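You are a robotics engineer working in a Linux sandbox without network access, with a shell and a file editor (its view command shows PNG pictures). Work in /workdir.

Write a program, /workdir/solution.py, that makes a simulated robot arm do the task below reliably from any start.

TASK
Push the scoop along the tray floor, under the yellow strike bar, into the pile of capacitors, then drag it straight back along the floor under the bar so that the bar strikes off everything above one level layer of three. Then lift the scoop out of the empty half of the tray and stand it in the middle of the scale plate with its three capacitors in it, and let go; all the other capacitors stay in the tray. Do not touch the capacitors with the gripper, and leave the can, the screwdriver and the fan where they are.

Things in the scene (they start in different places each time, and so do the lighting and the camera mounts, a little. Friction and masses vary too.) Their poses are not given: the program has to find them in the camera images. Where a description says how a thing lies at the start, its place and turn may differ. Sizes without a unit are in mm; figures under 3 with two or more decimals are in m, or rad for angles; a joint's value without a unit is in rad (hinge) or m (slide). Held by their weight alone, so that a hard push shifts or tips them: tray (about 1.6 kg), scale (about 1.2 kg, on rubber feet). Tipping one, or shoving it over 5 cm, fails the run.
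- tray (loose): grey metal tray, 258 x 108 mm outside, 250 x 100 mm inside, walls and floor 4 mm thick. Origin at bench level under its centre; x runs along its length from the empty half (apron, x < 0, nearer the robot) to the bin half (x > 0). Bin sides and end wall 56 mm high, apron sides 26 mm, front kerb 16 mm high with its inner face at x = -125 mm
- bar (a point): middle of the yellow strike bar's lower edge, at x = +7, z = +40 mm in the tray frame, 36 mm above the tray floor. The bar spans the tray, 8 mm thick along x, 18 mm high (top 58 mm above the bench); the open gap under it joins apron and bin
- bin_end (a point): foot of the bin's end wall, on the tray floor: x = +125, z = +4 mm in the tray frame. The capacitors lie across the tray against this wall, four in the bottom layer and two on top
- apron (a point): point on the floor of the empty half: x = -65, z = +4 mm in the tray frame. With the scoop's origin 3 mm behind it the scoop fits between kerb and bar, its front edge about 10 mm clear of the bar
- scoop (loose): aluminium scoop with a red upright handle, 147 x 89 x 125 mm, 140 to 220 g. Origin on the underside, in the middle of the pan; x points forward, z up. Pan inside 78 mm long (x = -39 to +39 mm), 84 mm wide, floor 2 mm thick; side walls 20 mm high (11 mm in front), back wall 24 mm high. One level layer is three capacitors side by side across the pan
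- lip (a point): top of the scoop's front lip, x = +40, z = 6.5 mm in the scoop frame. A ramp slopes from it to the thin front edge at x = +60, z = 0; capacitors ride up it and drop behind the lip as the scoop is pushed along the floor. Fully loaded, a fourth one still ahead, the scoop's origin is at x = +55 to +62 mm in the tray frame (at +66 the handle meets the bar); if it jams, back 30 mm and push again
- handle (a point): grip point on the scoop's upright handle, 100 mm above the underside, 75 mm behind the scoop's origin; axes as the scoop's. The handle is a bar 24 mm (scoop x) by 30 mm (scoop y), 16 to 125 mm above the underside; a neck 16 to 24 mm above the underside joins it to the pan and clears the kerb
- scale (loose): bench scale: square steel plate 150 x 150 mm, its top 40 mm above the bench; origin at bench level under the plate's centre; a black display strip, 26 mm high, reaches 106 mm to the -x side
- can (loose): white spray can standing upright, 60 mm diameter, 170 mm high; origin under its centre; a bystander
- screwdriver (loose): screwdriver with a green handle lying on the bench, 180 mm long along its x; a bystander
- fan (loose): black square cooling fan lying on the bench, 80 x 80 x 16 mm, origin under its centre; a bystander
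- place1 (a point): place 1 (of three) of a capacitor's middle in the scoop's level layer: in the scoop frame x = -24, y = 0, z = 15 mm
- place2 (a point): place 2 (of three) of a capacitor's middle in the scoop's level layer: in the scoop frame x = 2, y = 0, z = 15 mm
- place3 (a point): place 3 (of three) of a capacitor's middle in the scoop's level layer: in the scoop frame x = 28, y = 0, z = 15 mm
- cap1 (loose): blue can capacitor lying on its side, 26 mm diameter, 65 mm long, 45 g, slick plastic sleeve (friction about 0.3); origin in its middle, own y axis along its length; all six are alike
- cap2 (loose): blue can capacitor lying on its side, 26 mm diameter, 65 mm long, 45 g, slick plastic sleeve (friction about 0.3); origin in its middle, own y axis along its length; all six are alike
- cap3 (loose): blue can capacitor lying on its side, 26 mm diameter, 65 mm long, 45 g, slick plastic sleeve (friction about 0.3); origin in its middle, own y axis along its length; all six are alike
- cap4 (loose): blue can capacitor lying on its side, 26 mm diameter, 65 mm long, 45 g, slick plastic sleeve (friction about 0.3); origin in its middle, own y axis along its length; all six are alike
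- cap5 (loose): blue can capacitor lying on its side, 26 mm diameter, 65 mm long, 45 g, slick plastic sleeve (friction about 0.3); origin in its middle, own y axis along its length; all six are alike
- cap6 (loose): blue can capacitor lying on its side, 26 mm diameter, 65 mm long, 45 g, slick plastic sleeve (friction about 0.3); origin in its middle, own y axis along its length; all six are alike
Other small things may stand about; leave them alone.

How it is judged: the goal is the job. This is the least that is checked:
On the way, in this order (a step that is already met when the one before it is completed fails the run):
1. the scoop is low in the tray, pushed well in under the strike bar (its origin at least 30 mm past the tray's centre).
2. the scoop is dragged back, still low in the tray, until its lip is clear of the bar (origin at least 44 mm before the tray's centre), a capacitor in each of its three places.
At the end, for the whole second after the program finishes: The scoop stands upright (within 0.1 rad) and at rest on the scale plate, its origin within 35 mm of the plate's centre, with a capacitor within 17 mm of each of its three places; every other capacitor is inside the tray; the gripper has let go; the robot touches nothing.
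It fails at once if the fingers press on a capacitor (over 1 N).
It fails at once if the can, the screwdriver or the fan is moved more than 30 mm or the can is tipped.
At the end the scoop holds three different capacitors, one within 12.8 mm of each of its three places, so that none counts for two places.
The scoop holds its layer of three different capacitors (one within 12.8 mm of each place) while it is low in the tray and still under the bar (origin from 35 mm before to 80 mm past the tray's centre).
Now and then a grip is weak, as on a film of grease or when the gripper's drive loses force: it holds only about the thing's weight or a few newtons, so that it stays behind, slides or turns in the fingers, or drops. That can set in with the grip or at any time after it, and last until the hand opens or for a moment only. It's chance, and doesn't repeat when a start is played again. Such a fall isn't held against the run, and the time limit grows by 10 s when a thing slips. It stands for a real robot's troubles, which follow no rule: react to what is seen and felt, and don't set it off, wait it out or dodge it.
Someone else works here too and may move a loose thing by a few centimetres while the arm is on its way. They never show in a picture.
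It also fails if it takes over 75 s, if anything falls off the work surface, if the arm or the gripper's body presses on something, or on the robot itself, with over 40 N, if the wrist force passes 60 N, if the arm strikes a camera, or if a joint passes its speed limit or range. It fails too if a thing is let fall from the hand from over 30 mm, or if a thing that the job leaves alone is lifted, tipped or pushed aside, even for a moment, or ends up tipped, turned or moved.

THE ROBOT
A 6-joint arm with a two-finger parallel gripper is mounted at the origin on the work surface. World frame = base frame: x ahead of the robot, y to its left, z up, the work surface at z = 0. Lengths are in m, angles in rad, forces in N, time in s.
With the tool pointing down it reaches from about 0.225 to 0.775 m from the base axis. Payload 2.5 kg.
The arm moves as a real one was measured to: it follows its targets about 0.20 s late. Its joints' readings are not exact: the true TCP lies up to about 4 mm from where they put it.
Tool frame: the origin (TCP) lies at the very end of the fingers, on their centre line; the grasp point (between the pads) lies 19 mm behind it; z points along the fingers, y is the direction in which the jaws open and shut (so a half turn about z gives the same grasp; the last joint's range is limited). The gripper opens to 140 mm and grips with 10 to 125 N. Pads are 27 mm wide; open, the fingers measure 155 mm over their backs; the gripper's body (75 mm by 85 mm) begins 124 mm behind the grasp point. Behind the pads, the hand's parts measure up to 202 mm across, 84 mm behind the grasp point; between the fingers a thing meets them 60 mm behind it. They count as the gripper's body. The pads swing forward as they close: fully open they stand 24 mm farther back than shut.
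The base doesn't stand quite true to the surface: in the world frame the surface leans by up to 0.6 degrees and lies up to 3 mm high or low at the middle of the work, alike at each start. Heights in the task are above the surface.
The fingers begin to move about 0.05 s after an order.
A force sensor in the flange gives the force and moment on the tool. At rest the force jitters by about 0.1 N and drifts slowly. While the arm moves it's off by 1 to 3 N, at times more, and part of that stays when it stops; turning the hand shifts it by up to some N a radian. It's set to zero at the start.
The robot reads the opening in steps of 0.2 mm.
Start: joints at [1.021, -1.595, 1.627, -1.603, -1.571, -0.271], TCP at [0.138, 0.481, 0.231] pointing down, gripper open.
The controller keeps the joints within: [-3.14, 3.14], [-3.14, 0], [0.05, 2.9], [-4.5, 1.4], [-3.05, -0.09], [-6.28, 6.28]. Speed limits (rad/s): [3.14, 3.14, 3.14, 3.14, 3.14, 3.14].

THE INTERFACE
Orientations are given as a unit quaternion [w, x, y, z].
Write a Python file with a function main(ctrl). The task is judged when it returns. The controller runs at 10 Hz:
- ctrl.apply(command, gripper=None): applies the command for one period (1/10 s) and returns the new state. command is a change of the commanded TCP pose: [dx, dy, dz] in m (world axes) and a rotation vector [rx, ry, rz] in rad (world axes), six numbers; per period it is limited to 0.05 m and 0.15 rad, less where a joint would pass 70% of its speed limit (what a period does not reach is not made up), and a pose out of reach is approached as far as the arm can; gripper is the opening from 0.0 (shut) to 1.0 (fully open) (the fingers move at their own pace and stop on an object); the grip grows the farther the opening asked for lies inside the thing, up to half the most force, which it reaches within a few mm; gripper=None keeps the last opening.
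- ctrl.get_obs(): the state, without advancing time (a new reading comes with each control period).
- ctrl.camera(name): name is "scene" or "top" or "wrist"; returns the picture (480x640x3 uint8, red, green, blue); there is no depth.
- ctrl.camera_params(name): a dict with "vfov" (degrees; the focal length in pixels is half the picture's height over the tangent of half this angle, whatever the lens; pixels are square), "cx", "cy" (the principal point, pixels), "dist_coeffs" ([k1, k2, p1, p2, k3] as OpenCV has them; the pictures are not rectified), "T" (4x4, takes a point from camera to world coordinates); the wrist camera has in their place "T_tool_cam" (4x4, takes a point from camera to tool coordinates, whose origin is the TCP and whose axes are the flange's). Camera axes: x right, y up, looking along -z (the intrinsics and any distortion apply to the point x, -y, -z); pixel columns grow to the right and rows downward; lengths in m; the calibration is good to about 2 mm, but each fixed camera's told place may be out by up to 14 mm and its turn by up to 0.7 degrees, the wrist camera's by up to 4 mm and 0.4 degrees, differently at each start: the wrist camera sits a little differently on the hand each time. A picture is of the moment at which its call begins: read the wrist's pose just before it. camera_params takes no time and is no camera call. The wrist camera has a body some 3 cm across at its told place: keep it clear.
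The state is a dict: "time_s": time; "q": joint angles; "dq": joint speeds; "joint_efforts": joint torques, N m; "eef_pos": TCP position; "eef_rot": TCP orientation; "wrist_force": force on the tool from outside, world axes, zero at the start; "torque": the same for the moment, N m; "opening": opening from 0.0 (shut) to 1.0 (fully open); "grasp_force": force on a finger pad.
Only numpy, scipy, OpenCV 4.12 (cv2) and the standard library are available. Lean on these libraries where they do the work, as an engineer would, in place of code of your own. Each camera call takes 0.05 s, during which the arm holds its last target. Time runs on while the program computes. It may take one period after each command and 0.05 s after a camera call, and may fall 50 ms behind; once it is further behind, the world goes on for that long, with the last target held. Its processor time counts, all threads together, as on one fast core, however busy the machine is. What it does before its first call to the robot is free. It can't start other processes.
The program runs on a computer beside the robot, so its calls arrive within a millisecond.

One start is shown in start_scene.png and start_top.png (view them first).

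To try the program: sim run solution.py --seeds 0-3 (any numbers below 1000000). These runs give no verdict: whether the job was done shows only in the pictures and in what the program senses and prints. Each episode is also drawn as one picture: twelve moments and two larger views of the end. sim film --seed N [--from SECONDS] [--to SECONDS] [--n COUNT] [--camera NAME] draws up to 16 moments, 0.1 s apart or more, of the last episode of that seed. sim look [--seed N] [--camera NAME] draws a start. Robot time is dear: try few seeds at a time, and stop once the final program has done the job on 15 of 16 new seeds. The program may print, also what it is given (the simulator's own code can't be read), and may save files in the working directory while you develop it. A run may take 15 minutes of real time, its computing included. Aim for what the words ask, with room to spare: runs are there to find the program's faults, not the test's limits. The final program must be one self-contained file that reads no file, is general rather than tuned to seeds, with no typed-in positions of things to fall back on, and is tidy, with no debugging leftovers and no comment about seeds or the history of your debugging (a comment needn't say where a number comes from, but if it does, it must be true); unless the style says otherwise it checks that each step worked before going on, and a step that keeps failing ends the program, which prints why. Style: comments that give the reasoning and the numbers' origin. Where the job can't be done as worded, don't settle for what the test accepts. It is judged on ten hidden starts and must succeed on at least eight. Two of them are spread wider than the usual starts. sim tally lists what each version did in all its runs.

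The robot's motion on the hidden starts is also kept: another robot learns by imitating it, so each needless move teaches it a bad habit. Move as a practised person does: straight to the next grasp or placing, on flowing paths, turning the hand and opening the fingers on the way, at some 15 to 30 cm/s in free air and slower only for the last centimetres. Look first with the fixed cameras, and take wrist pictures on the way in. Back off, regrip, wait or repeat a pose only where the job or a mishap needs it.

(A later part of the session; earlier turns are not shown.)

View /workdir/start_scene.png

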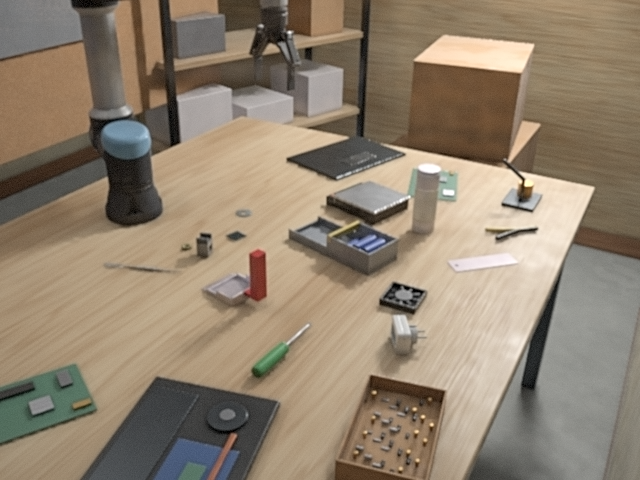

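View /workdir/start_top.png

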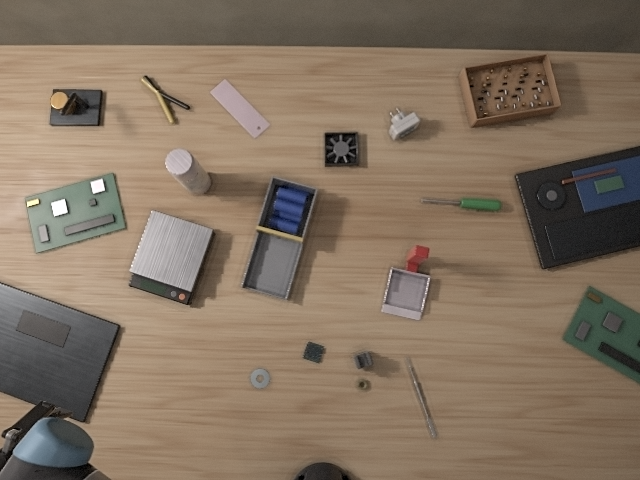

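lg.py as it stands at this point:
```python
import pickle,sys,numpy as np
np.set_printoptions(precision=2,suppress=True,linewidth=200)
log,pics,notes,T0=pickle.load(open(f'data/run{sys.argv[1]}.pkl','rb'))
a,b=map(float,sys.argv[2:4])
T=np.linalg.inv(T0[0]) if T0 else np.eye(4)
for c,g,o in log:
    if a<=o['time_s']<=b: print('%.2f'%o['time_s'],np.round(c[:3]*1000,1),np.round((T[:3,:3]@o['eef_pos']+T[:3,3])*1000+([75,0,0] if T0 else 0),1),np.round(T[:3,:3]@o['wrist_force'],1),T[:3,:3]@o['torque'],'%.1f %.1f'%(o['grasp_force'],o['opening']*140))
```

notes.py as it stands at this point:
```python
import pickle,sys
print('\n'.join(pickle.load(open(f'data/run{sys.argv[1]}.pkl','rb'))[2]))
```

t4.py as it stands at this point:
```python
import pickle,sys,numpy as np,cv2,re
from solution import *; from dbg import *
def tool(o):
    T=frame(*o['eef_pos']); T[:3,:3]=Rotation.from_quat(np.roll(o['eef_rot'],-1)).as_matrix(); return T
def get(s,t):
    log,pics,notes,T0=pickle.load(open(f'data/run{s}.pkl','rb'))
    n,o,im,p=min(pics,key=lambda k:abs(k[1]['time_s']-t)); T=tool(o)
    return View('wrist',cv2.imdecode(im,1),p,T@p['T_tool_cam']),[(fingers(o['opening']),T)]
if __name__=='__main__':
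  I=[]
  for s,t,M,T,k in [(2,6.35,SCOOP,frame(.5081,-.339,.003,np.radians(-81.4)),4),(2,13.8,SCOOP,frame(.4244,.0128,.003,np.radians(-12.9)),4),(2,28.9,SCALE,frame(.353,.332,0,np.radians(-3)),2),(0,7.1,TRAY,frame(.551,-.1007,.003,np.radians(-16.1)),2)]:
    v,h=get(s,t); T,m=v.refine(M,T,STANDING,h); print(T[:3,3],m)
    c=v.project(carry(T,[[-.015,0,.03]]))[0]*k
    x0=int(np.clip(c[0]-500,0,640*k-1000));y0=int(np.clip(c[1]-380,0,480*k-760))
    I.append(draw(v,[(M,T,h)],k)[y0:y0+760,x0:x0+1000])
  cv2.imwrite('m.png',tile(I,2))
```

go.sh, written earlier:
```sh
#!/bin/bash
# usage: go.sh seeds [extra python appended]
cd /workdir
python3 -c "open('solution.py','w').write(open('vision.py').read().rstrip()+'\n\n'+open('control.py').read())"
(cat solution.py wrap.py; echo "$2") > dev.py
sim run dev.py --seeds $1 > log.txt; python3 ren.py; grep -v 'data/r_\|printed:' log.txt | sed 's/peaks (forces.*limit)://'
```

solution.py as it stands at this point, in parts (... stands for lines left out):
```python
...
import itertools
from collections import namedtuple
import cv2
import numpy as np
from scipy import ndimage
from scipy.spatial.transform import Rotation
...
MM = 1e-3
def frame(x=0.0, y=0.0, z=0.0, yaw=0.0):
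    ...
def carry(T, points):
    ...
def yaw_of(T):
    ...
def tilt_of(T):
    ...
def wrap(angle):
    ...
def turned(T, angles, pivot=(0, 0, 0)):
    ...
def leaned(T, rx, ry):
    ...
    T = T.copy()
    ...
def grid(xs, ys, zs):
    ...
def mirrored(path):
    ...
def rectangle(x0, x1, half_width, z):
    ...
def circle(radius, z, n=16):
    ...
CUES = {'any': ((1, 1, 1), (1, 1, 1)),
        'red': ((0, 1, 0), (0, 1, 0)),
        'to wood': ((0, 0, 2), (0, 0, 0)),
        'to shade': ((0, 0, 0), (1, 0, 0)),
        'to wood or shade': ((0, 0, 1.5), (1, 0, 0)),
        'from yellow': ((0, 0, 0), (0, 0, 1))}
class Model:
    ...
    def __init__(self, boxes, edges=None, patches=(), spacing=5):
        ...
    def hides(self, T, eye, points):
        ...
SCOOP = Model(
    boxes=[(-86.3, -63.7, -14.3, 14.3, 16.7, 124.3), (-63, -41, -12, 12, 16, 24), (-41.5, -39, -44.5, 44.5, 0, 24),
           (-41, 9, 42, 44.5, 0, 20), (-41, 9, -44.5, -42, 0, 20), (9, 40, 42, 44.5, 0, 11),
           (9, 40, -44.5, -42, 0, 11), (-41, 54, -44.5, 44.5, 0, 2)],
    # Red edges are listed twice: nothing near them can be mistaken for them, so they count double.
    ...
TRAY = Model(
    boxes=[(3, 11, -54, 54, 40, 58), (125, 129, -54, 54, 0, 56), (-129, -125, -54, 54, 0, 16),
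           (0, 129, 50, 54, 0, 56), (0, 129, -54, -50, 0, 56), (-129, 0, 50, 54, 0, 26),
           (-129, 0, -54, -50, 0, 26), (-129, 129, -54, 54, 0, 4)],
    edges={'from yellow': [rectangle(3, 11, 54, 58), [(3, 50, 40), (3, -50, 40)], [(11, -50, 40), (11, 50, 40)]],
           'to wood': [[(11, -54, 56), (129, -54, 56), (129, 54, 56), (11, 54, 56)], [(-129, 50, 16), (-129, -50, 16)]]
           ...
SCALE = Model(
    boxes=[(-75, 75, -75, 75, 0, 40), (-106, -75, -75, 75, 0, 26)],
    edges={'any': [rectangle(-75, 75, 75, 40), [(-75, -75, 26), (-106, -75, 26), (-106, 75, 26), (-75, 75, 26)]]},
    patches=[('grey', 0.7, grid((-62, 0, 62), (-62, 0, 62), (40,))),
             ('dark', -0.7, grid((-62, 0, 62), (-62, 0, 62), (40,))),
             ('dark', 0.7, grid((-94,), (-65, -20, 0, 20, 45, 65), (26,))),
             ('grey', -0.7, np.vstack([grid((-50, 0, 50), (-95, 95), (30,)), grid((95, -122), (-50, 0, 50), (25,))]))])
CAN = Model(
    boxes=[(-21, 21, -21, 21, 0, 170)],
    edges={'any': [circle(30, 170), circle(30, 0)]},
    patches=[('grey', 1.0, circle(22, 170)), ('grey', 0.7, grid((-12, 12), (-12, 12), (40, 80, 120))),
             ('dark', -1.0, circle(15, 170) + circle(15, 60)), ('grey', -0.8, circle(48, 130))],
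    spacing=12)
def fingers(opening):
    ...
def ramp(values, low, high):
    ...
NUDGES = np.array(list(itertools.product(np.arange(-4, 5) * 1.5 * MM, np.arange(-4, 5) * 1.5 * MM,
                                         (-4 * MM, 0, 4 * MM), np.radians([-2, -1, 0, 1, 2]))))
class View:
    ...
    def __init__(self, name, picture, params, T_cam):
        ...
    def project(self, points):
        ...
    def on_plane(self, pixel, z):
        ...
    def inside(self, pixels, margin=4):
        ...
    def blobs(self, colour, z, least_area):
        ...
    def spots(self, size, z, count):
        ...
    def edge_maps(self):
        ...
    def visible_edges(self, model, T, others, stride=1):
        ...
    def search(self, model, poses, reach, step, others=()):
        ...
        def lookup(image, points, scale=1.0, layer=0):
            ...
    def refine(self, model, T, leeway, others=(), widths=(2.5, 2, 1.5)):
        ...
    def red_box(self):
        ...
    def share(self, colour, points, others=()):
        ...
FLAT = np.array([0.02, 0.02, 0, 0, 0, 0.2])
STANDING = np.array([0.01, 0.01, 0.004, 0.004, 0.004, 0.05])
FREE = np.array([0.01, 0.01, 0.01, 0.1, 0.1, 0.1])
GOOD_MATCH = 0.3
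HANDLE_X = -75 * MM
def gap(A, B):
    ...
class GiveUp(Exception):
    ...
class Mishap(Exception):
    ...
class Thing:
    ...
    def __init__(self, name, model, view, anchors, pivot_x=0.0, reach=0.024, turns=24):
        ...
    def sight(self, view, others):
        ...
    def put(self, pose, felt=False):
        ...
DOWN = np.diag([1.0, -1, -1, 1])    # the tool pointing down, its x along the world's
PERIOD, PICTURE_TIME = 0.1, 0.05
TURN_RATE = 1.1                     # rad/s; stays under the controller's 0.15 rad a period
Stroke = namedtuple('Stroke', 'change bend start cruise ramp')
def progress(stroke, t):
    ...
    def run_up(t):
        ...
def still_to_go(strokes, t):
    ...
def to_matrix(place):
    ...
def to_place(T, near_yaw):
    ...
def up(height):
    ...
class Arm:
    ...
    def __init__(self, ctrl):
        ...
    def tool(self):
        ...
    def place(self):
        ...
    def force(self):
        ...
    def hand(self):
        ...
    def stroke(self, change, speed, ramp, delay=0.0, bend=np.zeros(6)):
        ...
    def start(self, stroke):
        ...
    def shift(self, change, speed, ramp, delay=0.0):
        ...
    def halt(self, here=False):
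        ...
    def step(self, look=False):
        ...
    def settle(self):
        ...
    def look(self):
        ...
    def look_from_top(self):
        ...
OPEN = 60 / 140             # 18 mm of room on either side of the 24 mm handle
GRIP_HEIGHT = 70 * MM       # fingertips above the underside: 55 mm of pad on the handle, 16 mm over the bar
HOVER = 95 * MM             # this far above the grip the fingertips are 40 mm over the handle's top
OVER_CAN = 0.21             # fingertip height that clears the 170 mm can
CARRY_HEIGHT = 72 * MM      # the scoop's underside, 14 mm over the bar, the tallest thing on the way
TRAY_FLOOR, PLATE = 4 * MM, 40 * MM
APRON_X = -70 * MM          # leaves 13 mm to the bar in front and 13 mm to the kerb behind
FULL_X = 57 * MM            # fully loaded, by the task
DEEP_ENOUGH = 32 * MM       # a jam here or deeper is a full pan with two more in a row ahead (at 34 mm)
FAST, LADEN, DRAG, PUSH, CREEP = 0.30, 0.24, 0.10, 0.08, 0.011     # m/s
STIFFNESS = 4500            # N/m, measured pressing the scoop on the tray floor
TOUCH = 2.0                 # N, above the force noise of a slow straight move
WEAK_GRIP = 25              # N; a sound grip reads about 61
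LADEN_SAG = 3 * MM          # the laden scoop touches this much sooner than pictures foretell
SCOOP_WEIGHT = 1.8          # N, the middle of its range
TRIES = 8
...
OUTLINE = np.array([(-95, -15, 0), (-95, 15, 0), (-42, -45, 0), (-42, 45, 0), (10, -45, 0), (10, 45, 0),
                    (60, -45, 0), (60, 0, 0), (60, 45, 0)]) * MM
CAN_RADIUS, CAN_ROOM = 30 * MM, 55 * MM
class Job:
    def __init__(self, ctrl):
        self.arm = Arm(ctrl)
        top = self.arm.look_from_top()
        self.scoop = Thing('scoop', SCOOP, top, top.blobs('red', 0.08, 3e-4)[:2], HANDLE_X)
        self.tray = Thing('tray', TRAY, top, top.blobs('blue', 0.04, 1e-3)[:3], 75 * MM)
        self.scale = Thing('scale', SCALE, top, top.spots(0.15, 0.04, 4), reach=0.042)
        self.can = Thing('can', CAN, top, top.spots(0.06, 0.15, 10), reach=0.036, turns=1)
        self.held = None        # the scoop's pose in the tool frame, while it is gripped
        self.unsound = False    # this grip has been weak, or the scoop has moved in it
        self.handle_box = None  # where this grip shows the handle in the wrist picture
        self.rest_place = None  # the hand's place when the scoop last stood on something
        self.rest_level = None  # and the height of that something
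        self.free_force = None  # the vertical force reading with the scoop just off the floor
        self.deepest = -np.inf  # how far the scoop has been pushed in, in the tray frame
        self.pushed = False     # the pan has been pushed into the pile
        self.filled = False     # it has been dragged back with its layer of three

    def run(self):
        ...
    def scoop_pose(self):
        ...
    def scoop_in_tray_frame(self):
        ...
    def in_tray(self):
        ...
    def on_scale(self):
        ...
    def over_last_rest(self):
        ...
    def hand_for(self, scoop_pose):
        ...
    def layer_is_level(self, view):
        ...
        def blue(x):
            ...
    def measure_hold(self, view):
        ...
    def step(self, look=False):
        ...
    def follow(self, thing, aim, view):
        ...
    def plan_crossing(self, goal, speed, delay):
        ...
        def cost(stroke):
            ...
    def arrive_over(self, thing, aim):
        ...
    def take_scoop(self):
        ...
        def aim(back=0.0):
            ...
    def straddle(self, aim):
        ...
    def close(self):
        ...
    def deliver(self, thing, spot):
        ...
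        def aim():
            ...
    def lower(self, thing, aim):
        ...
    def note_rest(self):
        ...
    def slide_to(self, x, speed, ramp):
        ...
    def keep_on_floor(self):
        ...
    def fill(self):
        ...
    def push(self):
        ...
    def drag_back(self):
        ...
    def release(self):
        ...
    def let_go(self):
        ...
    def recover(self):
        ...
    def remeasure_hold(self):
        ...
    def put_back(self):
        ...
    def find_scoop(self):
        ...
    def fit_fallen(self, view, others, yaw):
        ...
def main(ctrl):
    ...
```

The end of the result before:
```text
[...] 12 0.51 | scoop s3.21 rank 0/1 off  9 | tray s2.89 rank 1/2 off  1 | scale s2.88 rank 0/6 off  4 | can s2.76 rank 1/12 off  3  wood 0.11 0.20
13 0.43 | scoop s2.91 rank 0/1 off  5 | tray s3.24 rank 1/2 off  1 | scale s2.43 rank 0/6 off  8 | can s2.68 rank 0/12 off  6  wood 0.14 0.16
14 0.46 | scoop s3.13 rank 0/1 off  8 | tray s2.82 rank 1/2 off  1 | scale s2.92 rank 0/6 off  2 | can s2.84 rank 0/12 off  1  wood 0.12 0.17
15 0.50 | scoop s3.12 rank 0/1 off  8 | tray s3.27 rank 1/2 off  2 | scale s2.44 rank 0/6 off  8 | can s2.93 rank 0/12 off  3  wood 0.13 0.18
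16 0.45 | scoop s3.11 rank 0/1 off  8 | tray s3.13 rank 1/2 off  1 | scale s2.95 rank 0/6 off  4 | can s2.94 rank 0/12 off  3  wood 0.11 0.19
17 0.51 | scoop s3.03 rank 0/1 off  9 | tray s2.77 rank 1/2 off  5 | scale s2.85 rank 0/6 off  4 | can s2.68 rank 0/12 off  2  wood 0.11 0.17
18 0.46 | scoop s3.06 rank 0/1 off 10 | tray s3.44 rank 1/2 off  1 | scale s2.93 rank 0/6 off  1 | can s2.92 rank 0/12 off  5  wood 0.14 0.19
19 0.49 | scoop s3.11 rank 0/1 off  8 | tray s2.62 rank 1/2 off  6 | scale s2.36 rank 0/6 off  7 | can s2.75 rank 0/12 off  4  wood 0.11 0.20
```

```bash
cd /workdir; sed -i 's/top.spots(0.15, 0.04, 4), reach=0.042)/top.spots(0.15, 0.04, 3), reach=0.03)/; s/top.spots(0.06, 0.15, 10), reach=0.036, turns=1)/top.spots(0.06, 0.15, 8), turns=1)/' control.py
cat >> wrap.py <<'E'
def SLIP(cond,dur):
    st={}
    def hook(s,g):
        j=getattr(s,'job',None); t=s.c.get_obs()['time_s']
        if j is None or st.get('over'): return g
        if 't' not in st and j.held is not None and cond(j,s.phase): st['t']=t; print('   [emulated slip at %.1f]'%t)
        if 't' in st:
            if g>.3 or t-st['t']>dur: st['over']=True; return g
            return .178
        return g
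    return hook
def D(j,th): return np.hypot(*(j.scoop_pose()-th.pose)[:2,3])
def TY(j): return abs(j.scoop_in_tray_frame()[1,3])
E
./go.sh 8 "HOOK=SLIP(lambda j,p:p=='deliver',9)"; ./go.sh 9 "HOOK=SLIP(lambda j,p:p=='deliver' and TY(j)<.11,.5)"; ./go.sh 10 "HOOK=SLIP(lambda j,p:p=='deliver' and j.filled and D(j,j.scale)<.15,.5)";  ./go.sh 11 "HOOK=SLIP(lambda j,p:p=='push' and j.scoop_in_tray_frame()[0,3]>0,9)"
```

```text
seed 8: ran (21.63 s, 1.13 s of it while the program computed)
   {'wrist_N': 8.14, 'joint_speed': 0.45}; upsets: ['scoop was moved 16 mm at 3.4 s']
       [emulated slip at 5.3]
    5.4 s: the grip has lost its force
    rehold True [  0.3 -75.5  69. ] y-89.9 t0.2 z 3
    found [ 394.3 -251.    -1.5] y-149.5 t0.1 in tray frame [-142.5 -176.5   -1.5] y-159.0 t0.1
    touch early 0.9 F 5.4 [-69.9  -0.1   4.9] y0.1 t0.0
    push [55.8 -0.1  5.2] y0.0 t0.0
    drag True [-64.1  -0.1   4.1] y0.1 t0.0 tray moved [-0.6 -0.3]
    touch early 2.0 F 4.5 
    done: three capacitors in the scoop, 4 mm from the middle of the plate (pushed in to 56 mm)
    end 20.2
seed 8 drawn, picture: /workdir/pics/film_36_8.png
1 run
seed 9: stopped at 9.21 s: the force at the wrist passed 60 N (9.21 s, 0.12 s of it while the program computed)
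   {'wrist_N': 60.14, 'joint_speed': 0.24}; upsets: ['scoop was moved 22 mm at 2.8 s']
       [emulated slip at 6.7]
    6.8 s: the grip has lost its force
    rehold True [ -0.  -74.5  76.6] y-90.2 t0.5 z 65
    touch early 8.9 F 64.4 [-68.7  -2.1  13.1] y-0.0 t0.3
    9.2 s: the grip is unsound; taking a fresh one now that the scoop stands
seed 9 drawn, picture: /workdir/pics/film_37_9.png
1 run
seed 10: ran (16.67 s, 0.38 s of it while the program computed)
   {'wrist_N': 23.31, 'joint_speed': 0.22}
    touch early 2.9 F 18.8 [-69.3  -0.1   7. ] y-0.0 t0.1
    push [56.9  1.   5.6] y0.2 t0.0
    drag True [-61.3   0.1   4.9] y-0.1 t0.0 tray moved [-1.4  0. ]
       [emulated slip at 12.0]
    12.1 s: the grip has lost its force
    rehold True [-0.4 71.4 83.4] y89.7 t0.4 z 55
    touch early 5.3 F 2.3 
    done: three capacitors in the scoop, 3 mm from the middle of the plate (pushed in to 57 mm)
    end 15.3
seed 10 drawn, picture: /workdir/pics/film_38_10.png
1 run
seed 11: ran (19.52 s, 0.77 s of it while the program computed)
   {'wrist_N': 11.66, 'joint_speed': 0.47}
    touch early 1.2 F 6.1 [-69.7  -0.1   5.2] y-0.1 t0.0
       [emulated slip at 9.3]
    9.4 s: the grip has lost its force
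    found [579.2  28.3   6.9] y6.5 t0.1 in tray frame [25.8 -0.5  6. ] y0.8 t0.1
    push [39.   0.3  3.9] y0.4 t0.1
    drag True [-58.2   0.    3.4] y-0.0 t0.1 tray moved [15.3  1.5]
    touch early 2.3 F 4.9 
    done: three capacitors in the scoop, 1 mm from the middle of the plate (pushed in to 39 mm)
    end 18.1
seed 11 drawn, picture: /workdir/pics/film_39_11.png
1 run
```

```bash
cd /workdir; python3 lg.py 10 4.6 6.6; python3 lg.py 10 11.8 14.3;  python3 notes.py 10 | grep -v refine | awk '$1>2.3 && $1<6.5'; python3 lg.py 11 10.2 12.5; sim film --seed 9 --from 6.6 --to 9.2 --n 12 --camera wrist
```

```text
4.68 [-13.4 -35.    0. ] [-36.3 189.3 140.2] [-0.5  0.3 -1.9] [ 0.12  0.06 -0.01] 64.1 22.9
4.78 [-13.4 -35.    0. ] [-41.  160.3 140.2] [-0.7  0.8 -2.3] [ 0.13  0.04 -0.01] 64.1 22.9
4.93 [-13.1 -34.3   0. ] [-48.3 115.6 140.2] [ 0.   1.2 -1.1] [ 0.1   0.04 -0.  ] 64.1 22.9
5.03 [-10.9 -28.5   0. ] [-53.   87.  140.2] [-0.8 -1.3 -1.5] [ 0.03  0.05 -0.  ] 64.1 22.9
5.18 [ -7.  -18.1   0. ] [-59.9  47.9 140. ] [-0.9 -0.2 -2. ] [-0.1   0.07  0.01] 64.1 22.9
5.28 [-2.9 -7.5  0. ] [-63.3  29.2 139.8] [-0.5 -1.4 -1.5] [-0.16  0.07 -0.01] 64.1 22.9
5.43 [-0.7 -1.8 -1.8] [-66.7  11.8 139.5] [-0.  -0.3 -1.7] [-0.14  0.07  0.01] 64.1 22.9
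5.53 [ -0.6  -1.6 -10.4] [-67.7   6.6 138.1] [-0.2 -0.3 -0.9] [-0.06  0.05  0.  ] 64.1 22.9
5.68 [  0.2  -1.  -17.8] [-68.3   2.8 130.3] [-0.2 -0.5 -0.3] [-0.03  0.05 -0.01] 64.1 22.9
5.78 [  1.   -0.5 -18.5] [-68.    1.5 119.7] [-0.  -0.1 -0.8] [-0.01  0.05 -0.02] 64.1 22.9
5.93 [  0.4  -0.2 -13.2] [-67.5   0.5  99.6] [-0.2  0.2 -1. ] [-0.02  0.05  0.  ] 64.1 22.9
6.03 [ 0.   0.  -3.8] [-67.1   0.2  88.3] [ 0.1  0.3 -1.6] [-0.01  0.03 -0.01] 64.1 22.9
6.23 [ 0.   0.  -0.2] [-67.    0.   76.4] [-0.4 -0.3 -1.5] [-0.02  0.02 -0.  ] 64.1 22.9
6.33 [ 0.   0.  -1.1] [-67.   -0.   74.6] [-0.2 -0.2 -1.5] [-0.01  0.03 -0.01] 64.1 22.9
6.43 [ 0.   0.  -1.1] [-66.2  -0.1  74.1] [-3.4 -0.2 17.3] [-0.51  0.66 -0.07] 65.2 22.9
6.53 [ 0.7 -0.1  2.9] [-65.5  -0.1  74. ] [-4.5 -0.3 24. ] [-0.67  0.85 -0.08] 65.7 22.9
11.83 [ 11.5 -27.7   0. ] [  31.7 -145.9  140.1] [-1.   0.6 -2.4] [ 0.07  0.2  -0.01] 70.2 22.9
11.98 [ 11.5 -27.7   0. ] [  52.  -176.1  140. ] [ 0.1  0.5 -3. ] [0.04 0.2  0.01] 70.2 22.9
12.08 [ 11.4 -27.4   0. ] [  65.4 -195.7  140.3] [-0.   1.  -0.7] [ 0.02 -0.08 -0.  ] 0.4 24.9
12.23 [0. 0. 0.] [  84.5 -224.5  140. ] [ 1.3 -2.7 -2.7] [-0.4  -0.06 -0.03] 4.8 25.1
12.33 [0. 0. 0.] [  89.9 -233.1  139.7] [ 0.3 -1.3 -2.8] [-0.21  0.06 -0.03] 4.4 24.9
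12.48 [0.  0.  2.2] [  92.4 -237.2  139.8] [-0.2 -0.2 -3.1] [-0.06  0.1  -0.01] 4.5 24.9
12.58 [0.  0.  8.5] [  92.9 -238.   141.1] [-0.2 -0.2 -3.6] [-0.04  0.13 -0.02] 4.6 24.9
12.73 [ 0.4 -1.   6.3] [  93.3 -238.4  147.4] [ 1.4 -0.1 -2.2] [ 0.02 -0.1  -0.01] 61.3 22.5
12.83 [ 2.6 -6.3  0.4] [  93.8 -239.1  152. ] [-0.6  0.1 -2.7] [ 0.07  0.19 -0.01] 61.2 22.5
13.03 [  5.9 -13.2   0. ] [  97.3 -244.2  156.4] [-1.   0.7 -3.1] [ 0.13  0.23 -0.01] 61.3 22.5
13.13 [  7.2 -15.2   0. ] [ 101.8 -250.3  156.9] [-1.  1. -3.] [0.09 0.23 0.01] 61.3 22.5
13.28 [  4.6 -11.6   0. ] [ 111.8 -263.9  157.2] [ 0.   0.1 -3.1] [-0.01  0.14 -0.01] 61.3 22.5
13.38 [ 1.2 -6.1 -1.8] [ 117.6 -272.4  157.1] [-0.2 -0.1 -2.3] [-0.08  0.07 -0.  ] 61.3 22.5
13.53 [ -0.   -1.5 -10.1] [ 123.3 -282.2  155.4] [ 0.2 -0.1 -1.9] [-0.12  0.08 -0.01] 61.3 22.5
13.63 [ -0.   -0.  -12.1] [ 124.8 -285.4  150.4] [-0.1 -0.6 -1.9] [-0.07  0.13 -0.02] 61.3 22.5
13.78 [ 0.   0.  -3.7] [ 125.4 -287.1  138.6] [-0.  -0.6 -2.9] [-0.06  0.14 -0.02] 61.3 22.5
13.88 [ 0.   0.  -0.2] [ 125.6 -287.4  133.6] [ 0.  -0.1 -3. ] [-0.04  0.14 -0.01] 61.3 22.5
13.98 [ 0.   0.  -1.1] [ 125.6 -287.5  130.9] [-0.4 -0.4 -2.6] [-0.02  0.15 -0.01] 61.3 22.5
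14.08 [ 0.   0.  -1.1] [ 125.6 -287.6  129.3] [-0.1 -0.4 -2.7] [-0.04  0.14 -0.01] 61.3 22.5
14.18 [ 0.   0.  -1.1] [ 125.7 -287.6  128.1] [-0.4 -0.1 -0.4] [-0.06 -0.   -0.01] 62.3 22.5
14.28 [0.  0.  1.5] [ 125.8 -287.7  127.3] [-0.  -0.   0.3] [-0.03 -0.05 -0.02] 0.0 32.4
2.43   sight scoop True [565.2 353.2  -1.2] y-13.8 t0.0 m0.65 n0.56 c1.00
2.68   sight scoop True [565.3 353.   -1.3] y-13.8 t0.0 m0.63 n0.60 c1.00
2.98 > close
3.33 held [ 0.2 71.9 67.2] y89.9 t0.1
3.33 > deliver
3.58   box [1 0 0 0]
3.83   box [ 1  1  0 -1]
3.83 cross [-109.5 -285.5   -0.    19.9    0.2    1.3] [ 0. -0.  0.  0.  0.  0.] 1.019363440828967
4.08   box [ 1  0  0 -1]
4.08   sight tray False [521.3  54.8   0. ] y-12.5 t0.0 m0.00 n0.00 c0.00
4.33   box [ 1  1  0 -1]
4.33   sight tray False [521.3  54.8   0. ] y-12.5 t0.0 m0.00 n0.00 c0.00
4.58   box [ 1  1  0 -1]
4.58   sight tray False [521.3  54.8   0. ] y-12.5 t0.0 m0.27 n0.09 c0.00
4.83   box [1 1 0 0]
4.83   sight tray False [521.3  54.8   0. ] y-12.5 t0.0 m0.00 n0.02 c0.00
5.08   box [ 1  1  0 -1]
5.08   sight tray False [521.3  54.8   0. ] y-12.5 t0.0 m0.54 n0.17 c0.33
5.33   box [ 1  1  0 -1]
5.33   sight tray True [520.4  53.4  -1.4] y-11.8 t0.0 m0.55 n0.29 c1.00
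5.33 > lower
5.58   box [ 1  1  0 -1]
5.58   sight tray True [522.5  53.   -1. ] y-11.6 t0.0 m0.51 n0.46 c1.00
5.83   box [ 1  1  0 -1]
5.83   sight tray True [522.5  53.2  -1. ] y-11.6 t0.0 m0.52 n0.43 c1.00
6.08   box [ 1  0  0 -1]
6.13   sight tray True [522.5  53.   -1. ] y-11.6 t0.0 m0.57 n0.45 c1.00
6.43 > push
10.22 [-1.2 -0.7  0.3] [28.1 -0.4 76.4] [ 1.1 -0.4  0.6] [-0.   -0.02 -0.01] 0.0 59.9
10.32 [-0.6 -0.4  0.1] [27.2 -0.8 76.6] [ 1.1 -0.   0.2] [-0.01 -0.   -0.01] 0.0 59.9
10.43 [-0. -0.  0.] [26.4 -1.2 76.8] [ 1.2 -0.1 -0.2] [-0.02  0.   -0.01] 0.0 59.9
10.53 [0. 0. 0.] [25.9 -1.4 76.9] [ 1.3  0.3 -0.1] [-0.01  0.   -0.02] 0.0 59.9
10.62 [0. 0. 0.] [25.7 -1.5 76.9] [ 1.4 -0.3 -0.1] [-0.01  0.   -0.01] 0.0 50.1
10.72 [0. 0. 0.] [25.6 -1.6 76.9] [ 1.2 -0.2 -0.2] [-0.01  0.   -0.01] 0.0 25.1
10.82 [0. 0. 0.] [25.8 -1.6 77.2] [ 0.8 -0.4  2.5] [-0.02 -0.19 -0.04] 61.5 22.9
10.97 [0.7 0.1 0. ] [25.9 -1.6 77.2] [-0.1 -0.5  3.1] [ 0.    0.03 -0.03] 61.6 22.9
11.07 [4.  0.4 0.2] [26.3 -1.6 77.2] [-0.8 -0.2  3.6] [0.09 0.26 0.01] 61.7 22.9
11.18 [7.3 0.8 0.2] [28.4 -1.5 77.2] [-1.3  0.2  2.5] [0.08 0.3  0.01] 61.7 22.9
11.28 [7.9 0.9 0.1] [33.1 -1.5 77.3] [-4.7 -0.4  7.3] [ 0.12  1.75 -0.01] 62.4 22.9
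11.38 [6.5 0.7 0.3] [39.2 -1.5 77.5] [-4.4  0.1  4.1] [0.12 1.44 0.03] 62.2 22.9
11.47 [2.8 0.3 0.2] [45.5 -1.4 77.6] [-5.9  0.2  4.8] [0.19 1.82 0.06] 62.3 22.9
11.57 [0.2 0.  0.3] [50.4 -1.3 77.7] [-5.  -0.2  3.4] [0.08 1.78 0.04] 62.3 22.9
11.68 [0.  0.  0.2] [52.9 -1.2 77.9] [-5.1  0.   3.2] [0.07 1.89 0.05] 62.3 22.9
11.82 [-1.2 -0.1  0.2] [54.1 -1.2 78.1] [-5.1 -0.2  2.4] [0.05 1.92 0.04] 62.3 22.9
11.93 [-6.9 -0.6  0.1] [53.6 -1.2 78.2] [ 0.8 -0.  -2.7] [-0.02  0.29  0.  ] 61.8 22.9
12.07 [-11.6  -1.1  -0.2] [48.6 -1.1 78.2] [ 3.3 -0.2 -4.5] [-0.04 -0.09 -0.02] 61.6 22.9
12.18 [-12.   -1.2  -0.3] [41.8 -1.1 78.3] [ 1.3  0.2 -3.2] [-0.02  0.15 -0.01] 61.9 22.9
12.32 [-12.5  -1.1  -0.2] [28.6 -1.1 78.2] [ 1.8 -0.3 -2.9] [-0.02  0.11 -0.01] 61.8 22.9
12.43 [-12.9  -1.1  -0.2] [19.1 -1.  78.1] [ 1.6 -0.2 -2.6] [-0.04  0.08 -0.01] 61.8 22.9
picture: /workdir/pics/part_1_9.png
```

View /workdir/pics/part_1_9.png

```bash
cd /workdir; python3 notes.py 10 | awk '$1>11.9'; python3 - <<'E'
import pickle,numpy as np,cv2
from t4 import *
log,pics,notes,T0=pickle.load(open('data/run10.pkl','rb'))
for n,o,im,p in pics:
    if o['time_s']>11.5: 
        v,h=get(10,o['time_s']); print('%.2f'%o['time_s'],v.red_box())
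E
```

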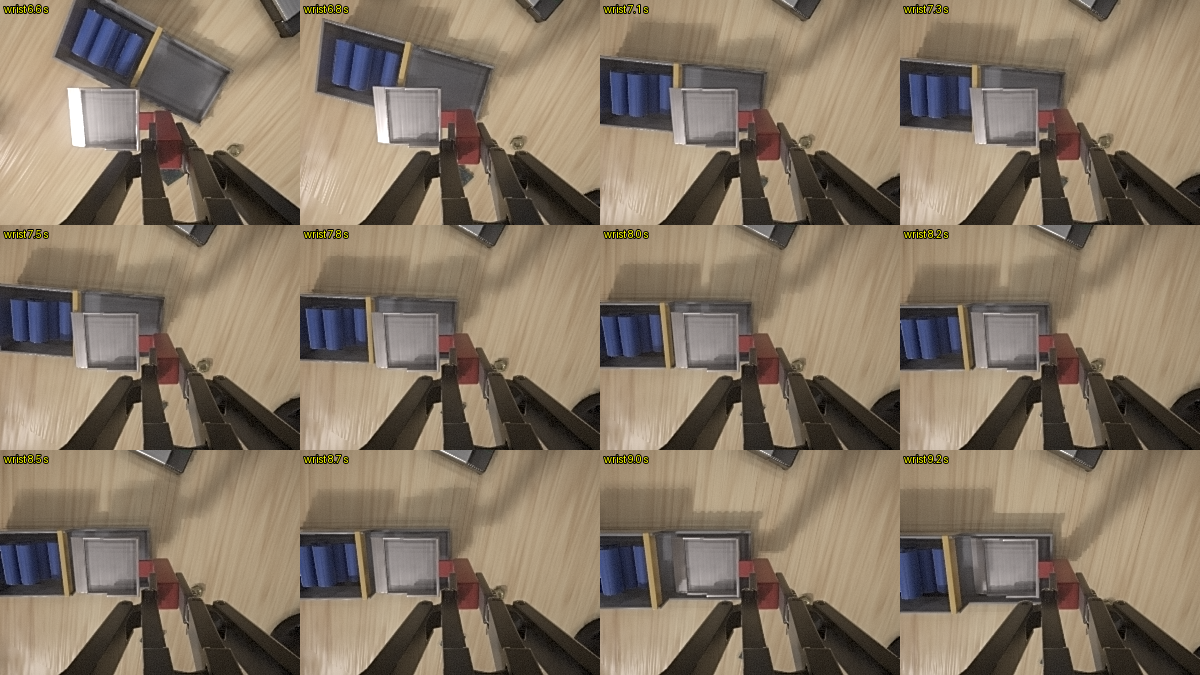

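```text
12.13 > recover
12.33 > remeasure_hold
12.38     refine m0.43 [ 560.6 -191.8   67.5] y-11.9 t0.2
12.38     refine m0.50 [ 560.  -193.2   55.2] y-11.5 t0.5
12.38   hold d [-0.6 -0.5 16.2] m0.50
12.38 > deliver
12.63     refine m0.51 [ 562.1 -198.4   55.4] y-11.5 t0.6
12.63     refine m0.50 [ 561.9 -198.7   55.2] y-11.4 t0.6
12.63   hold d [0.1 0.1 1.1] m0.51
12.63   box [ 0  0  0 19]
12.63 cross [ 20.2 -48.4  -0.   -0.6   0.7  -8. ] [0. 0. 0. 0. 0. 0.] 0.2184894068957826
12.88     refine m0.48 [ 561.  -199.7   65.5] y-11.5 t1.0
12.88     refine m0.48 [ 561.  -199.7   65.5] y-11.5 t1.0
12.88   hold d [-0.2 -1.7  2. ] m0.48
12.88   box [ 2  0  2 11]
12.93     refine m0.53 [ 585.5 -248.7    0.7] y-12.5 t0.0
12.93   sight scale True [ 585.5 -248.7    0.7] y-12.5 t0.0 m0.53 n0.49 c0.84
13.18   box [1 0 2 0]
13.18     refine m0.62 [ 585.2 -254.2   -0.4] y-11.7 t0.0
13.18     refine m0.62 [ 585.1 -253.9   -0.2] y-11.7 t0.0
13.18   sight scale True [ 585.1 -253.9   -0.2] y-11.7 t0.0 m0.62 n0.44 c0.91
13.28 > lower
13.43   box [ 1  0  2 -2]
13.43     refine m0.68 [ 585.6 -254.2   -1.1] y-11.3 t0.0
13.43   sight scale True [ 585.5 -253.9   -0.2] y-11.7 t0.0 m0.68 n0.63 c1.00
13.68   box [ 0  0  2 -2]
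13.68     refine m0.67 [ 585.7 -252.9   -1.3] y-11.6 t0.0
13.68   sight scale True [ 585.6 -253.9   -1.1] y-11.6 t0.0 m0.67 n0.74 c1.00
14.18 > let_go
15.23     refine m0.59 [ 584.1 -253.3   43.3] y-12.3 t0.0
15.23   sight scoop True [ 584.1 -253.3   43.3] y-12.3 t0.0 m0.59 n0.52 c1.00
15.28     refine m0.45 [ 586.6 -253.     4.1] y-10.1 t0.0
15.28   sight scale True [ 586.6 -253.     4.1] y-10.1 t0.0 m0.45 n0.86 c1.00
11.58 [323 232 400 364]
11.83 [322 232 400 364]
12.08 [321 229 394 356]
12.33 [319 226 391 353]
12.58 [319 225 391 372]
12.83 [321 225 393 364]
13.13 [320 225 393 353]
13.38 [320 225 393 351]
13.63 [319 225 393 351]
15.18 [307 200 377 283]
```

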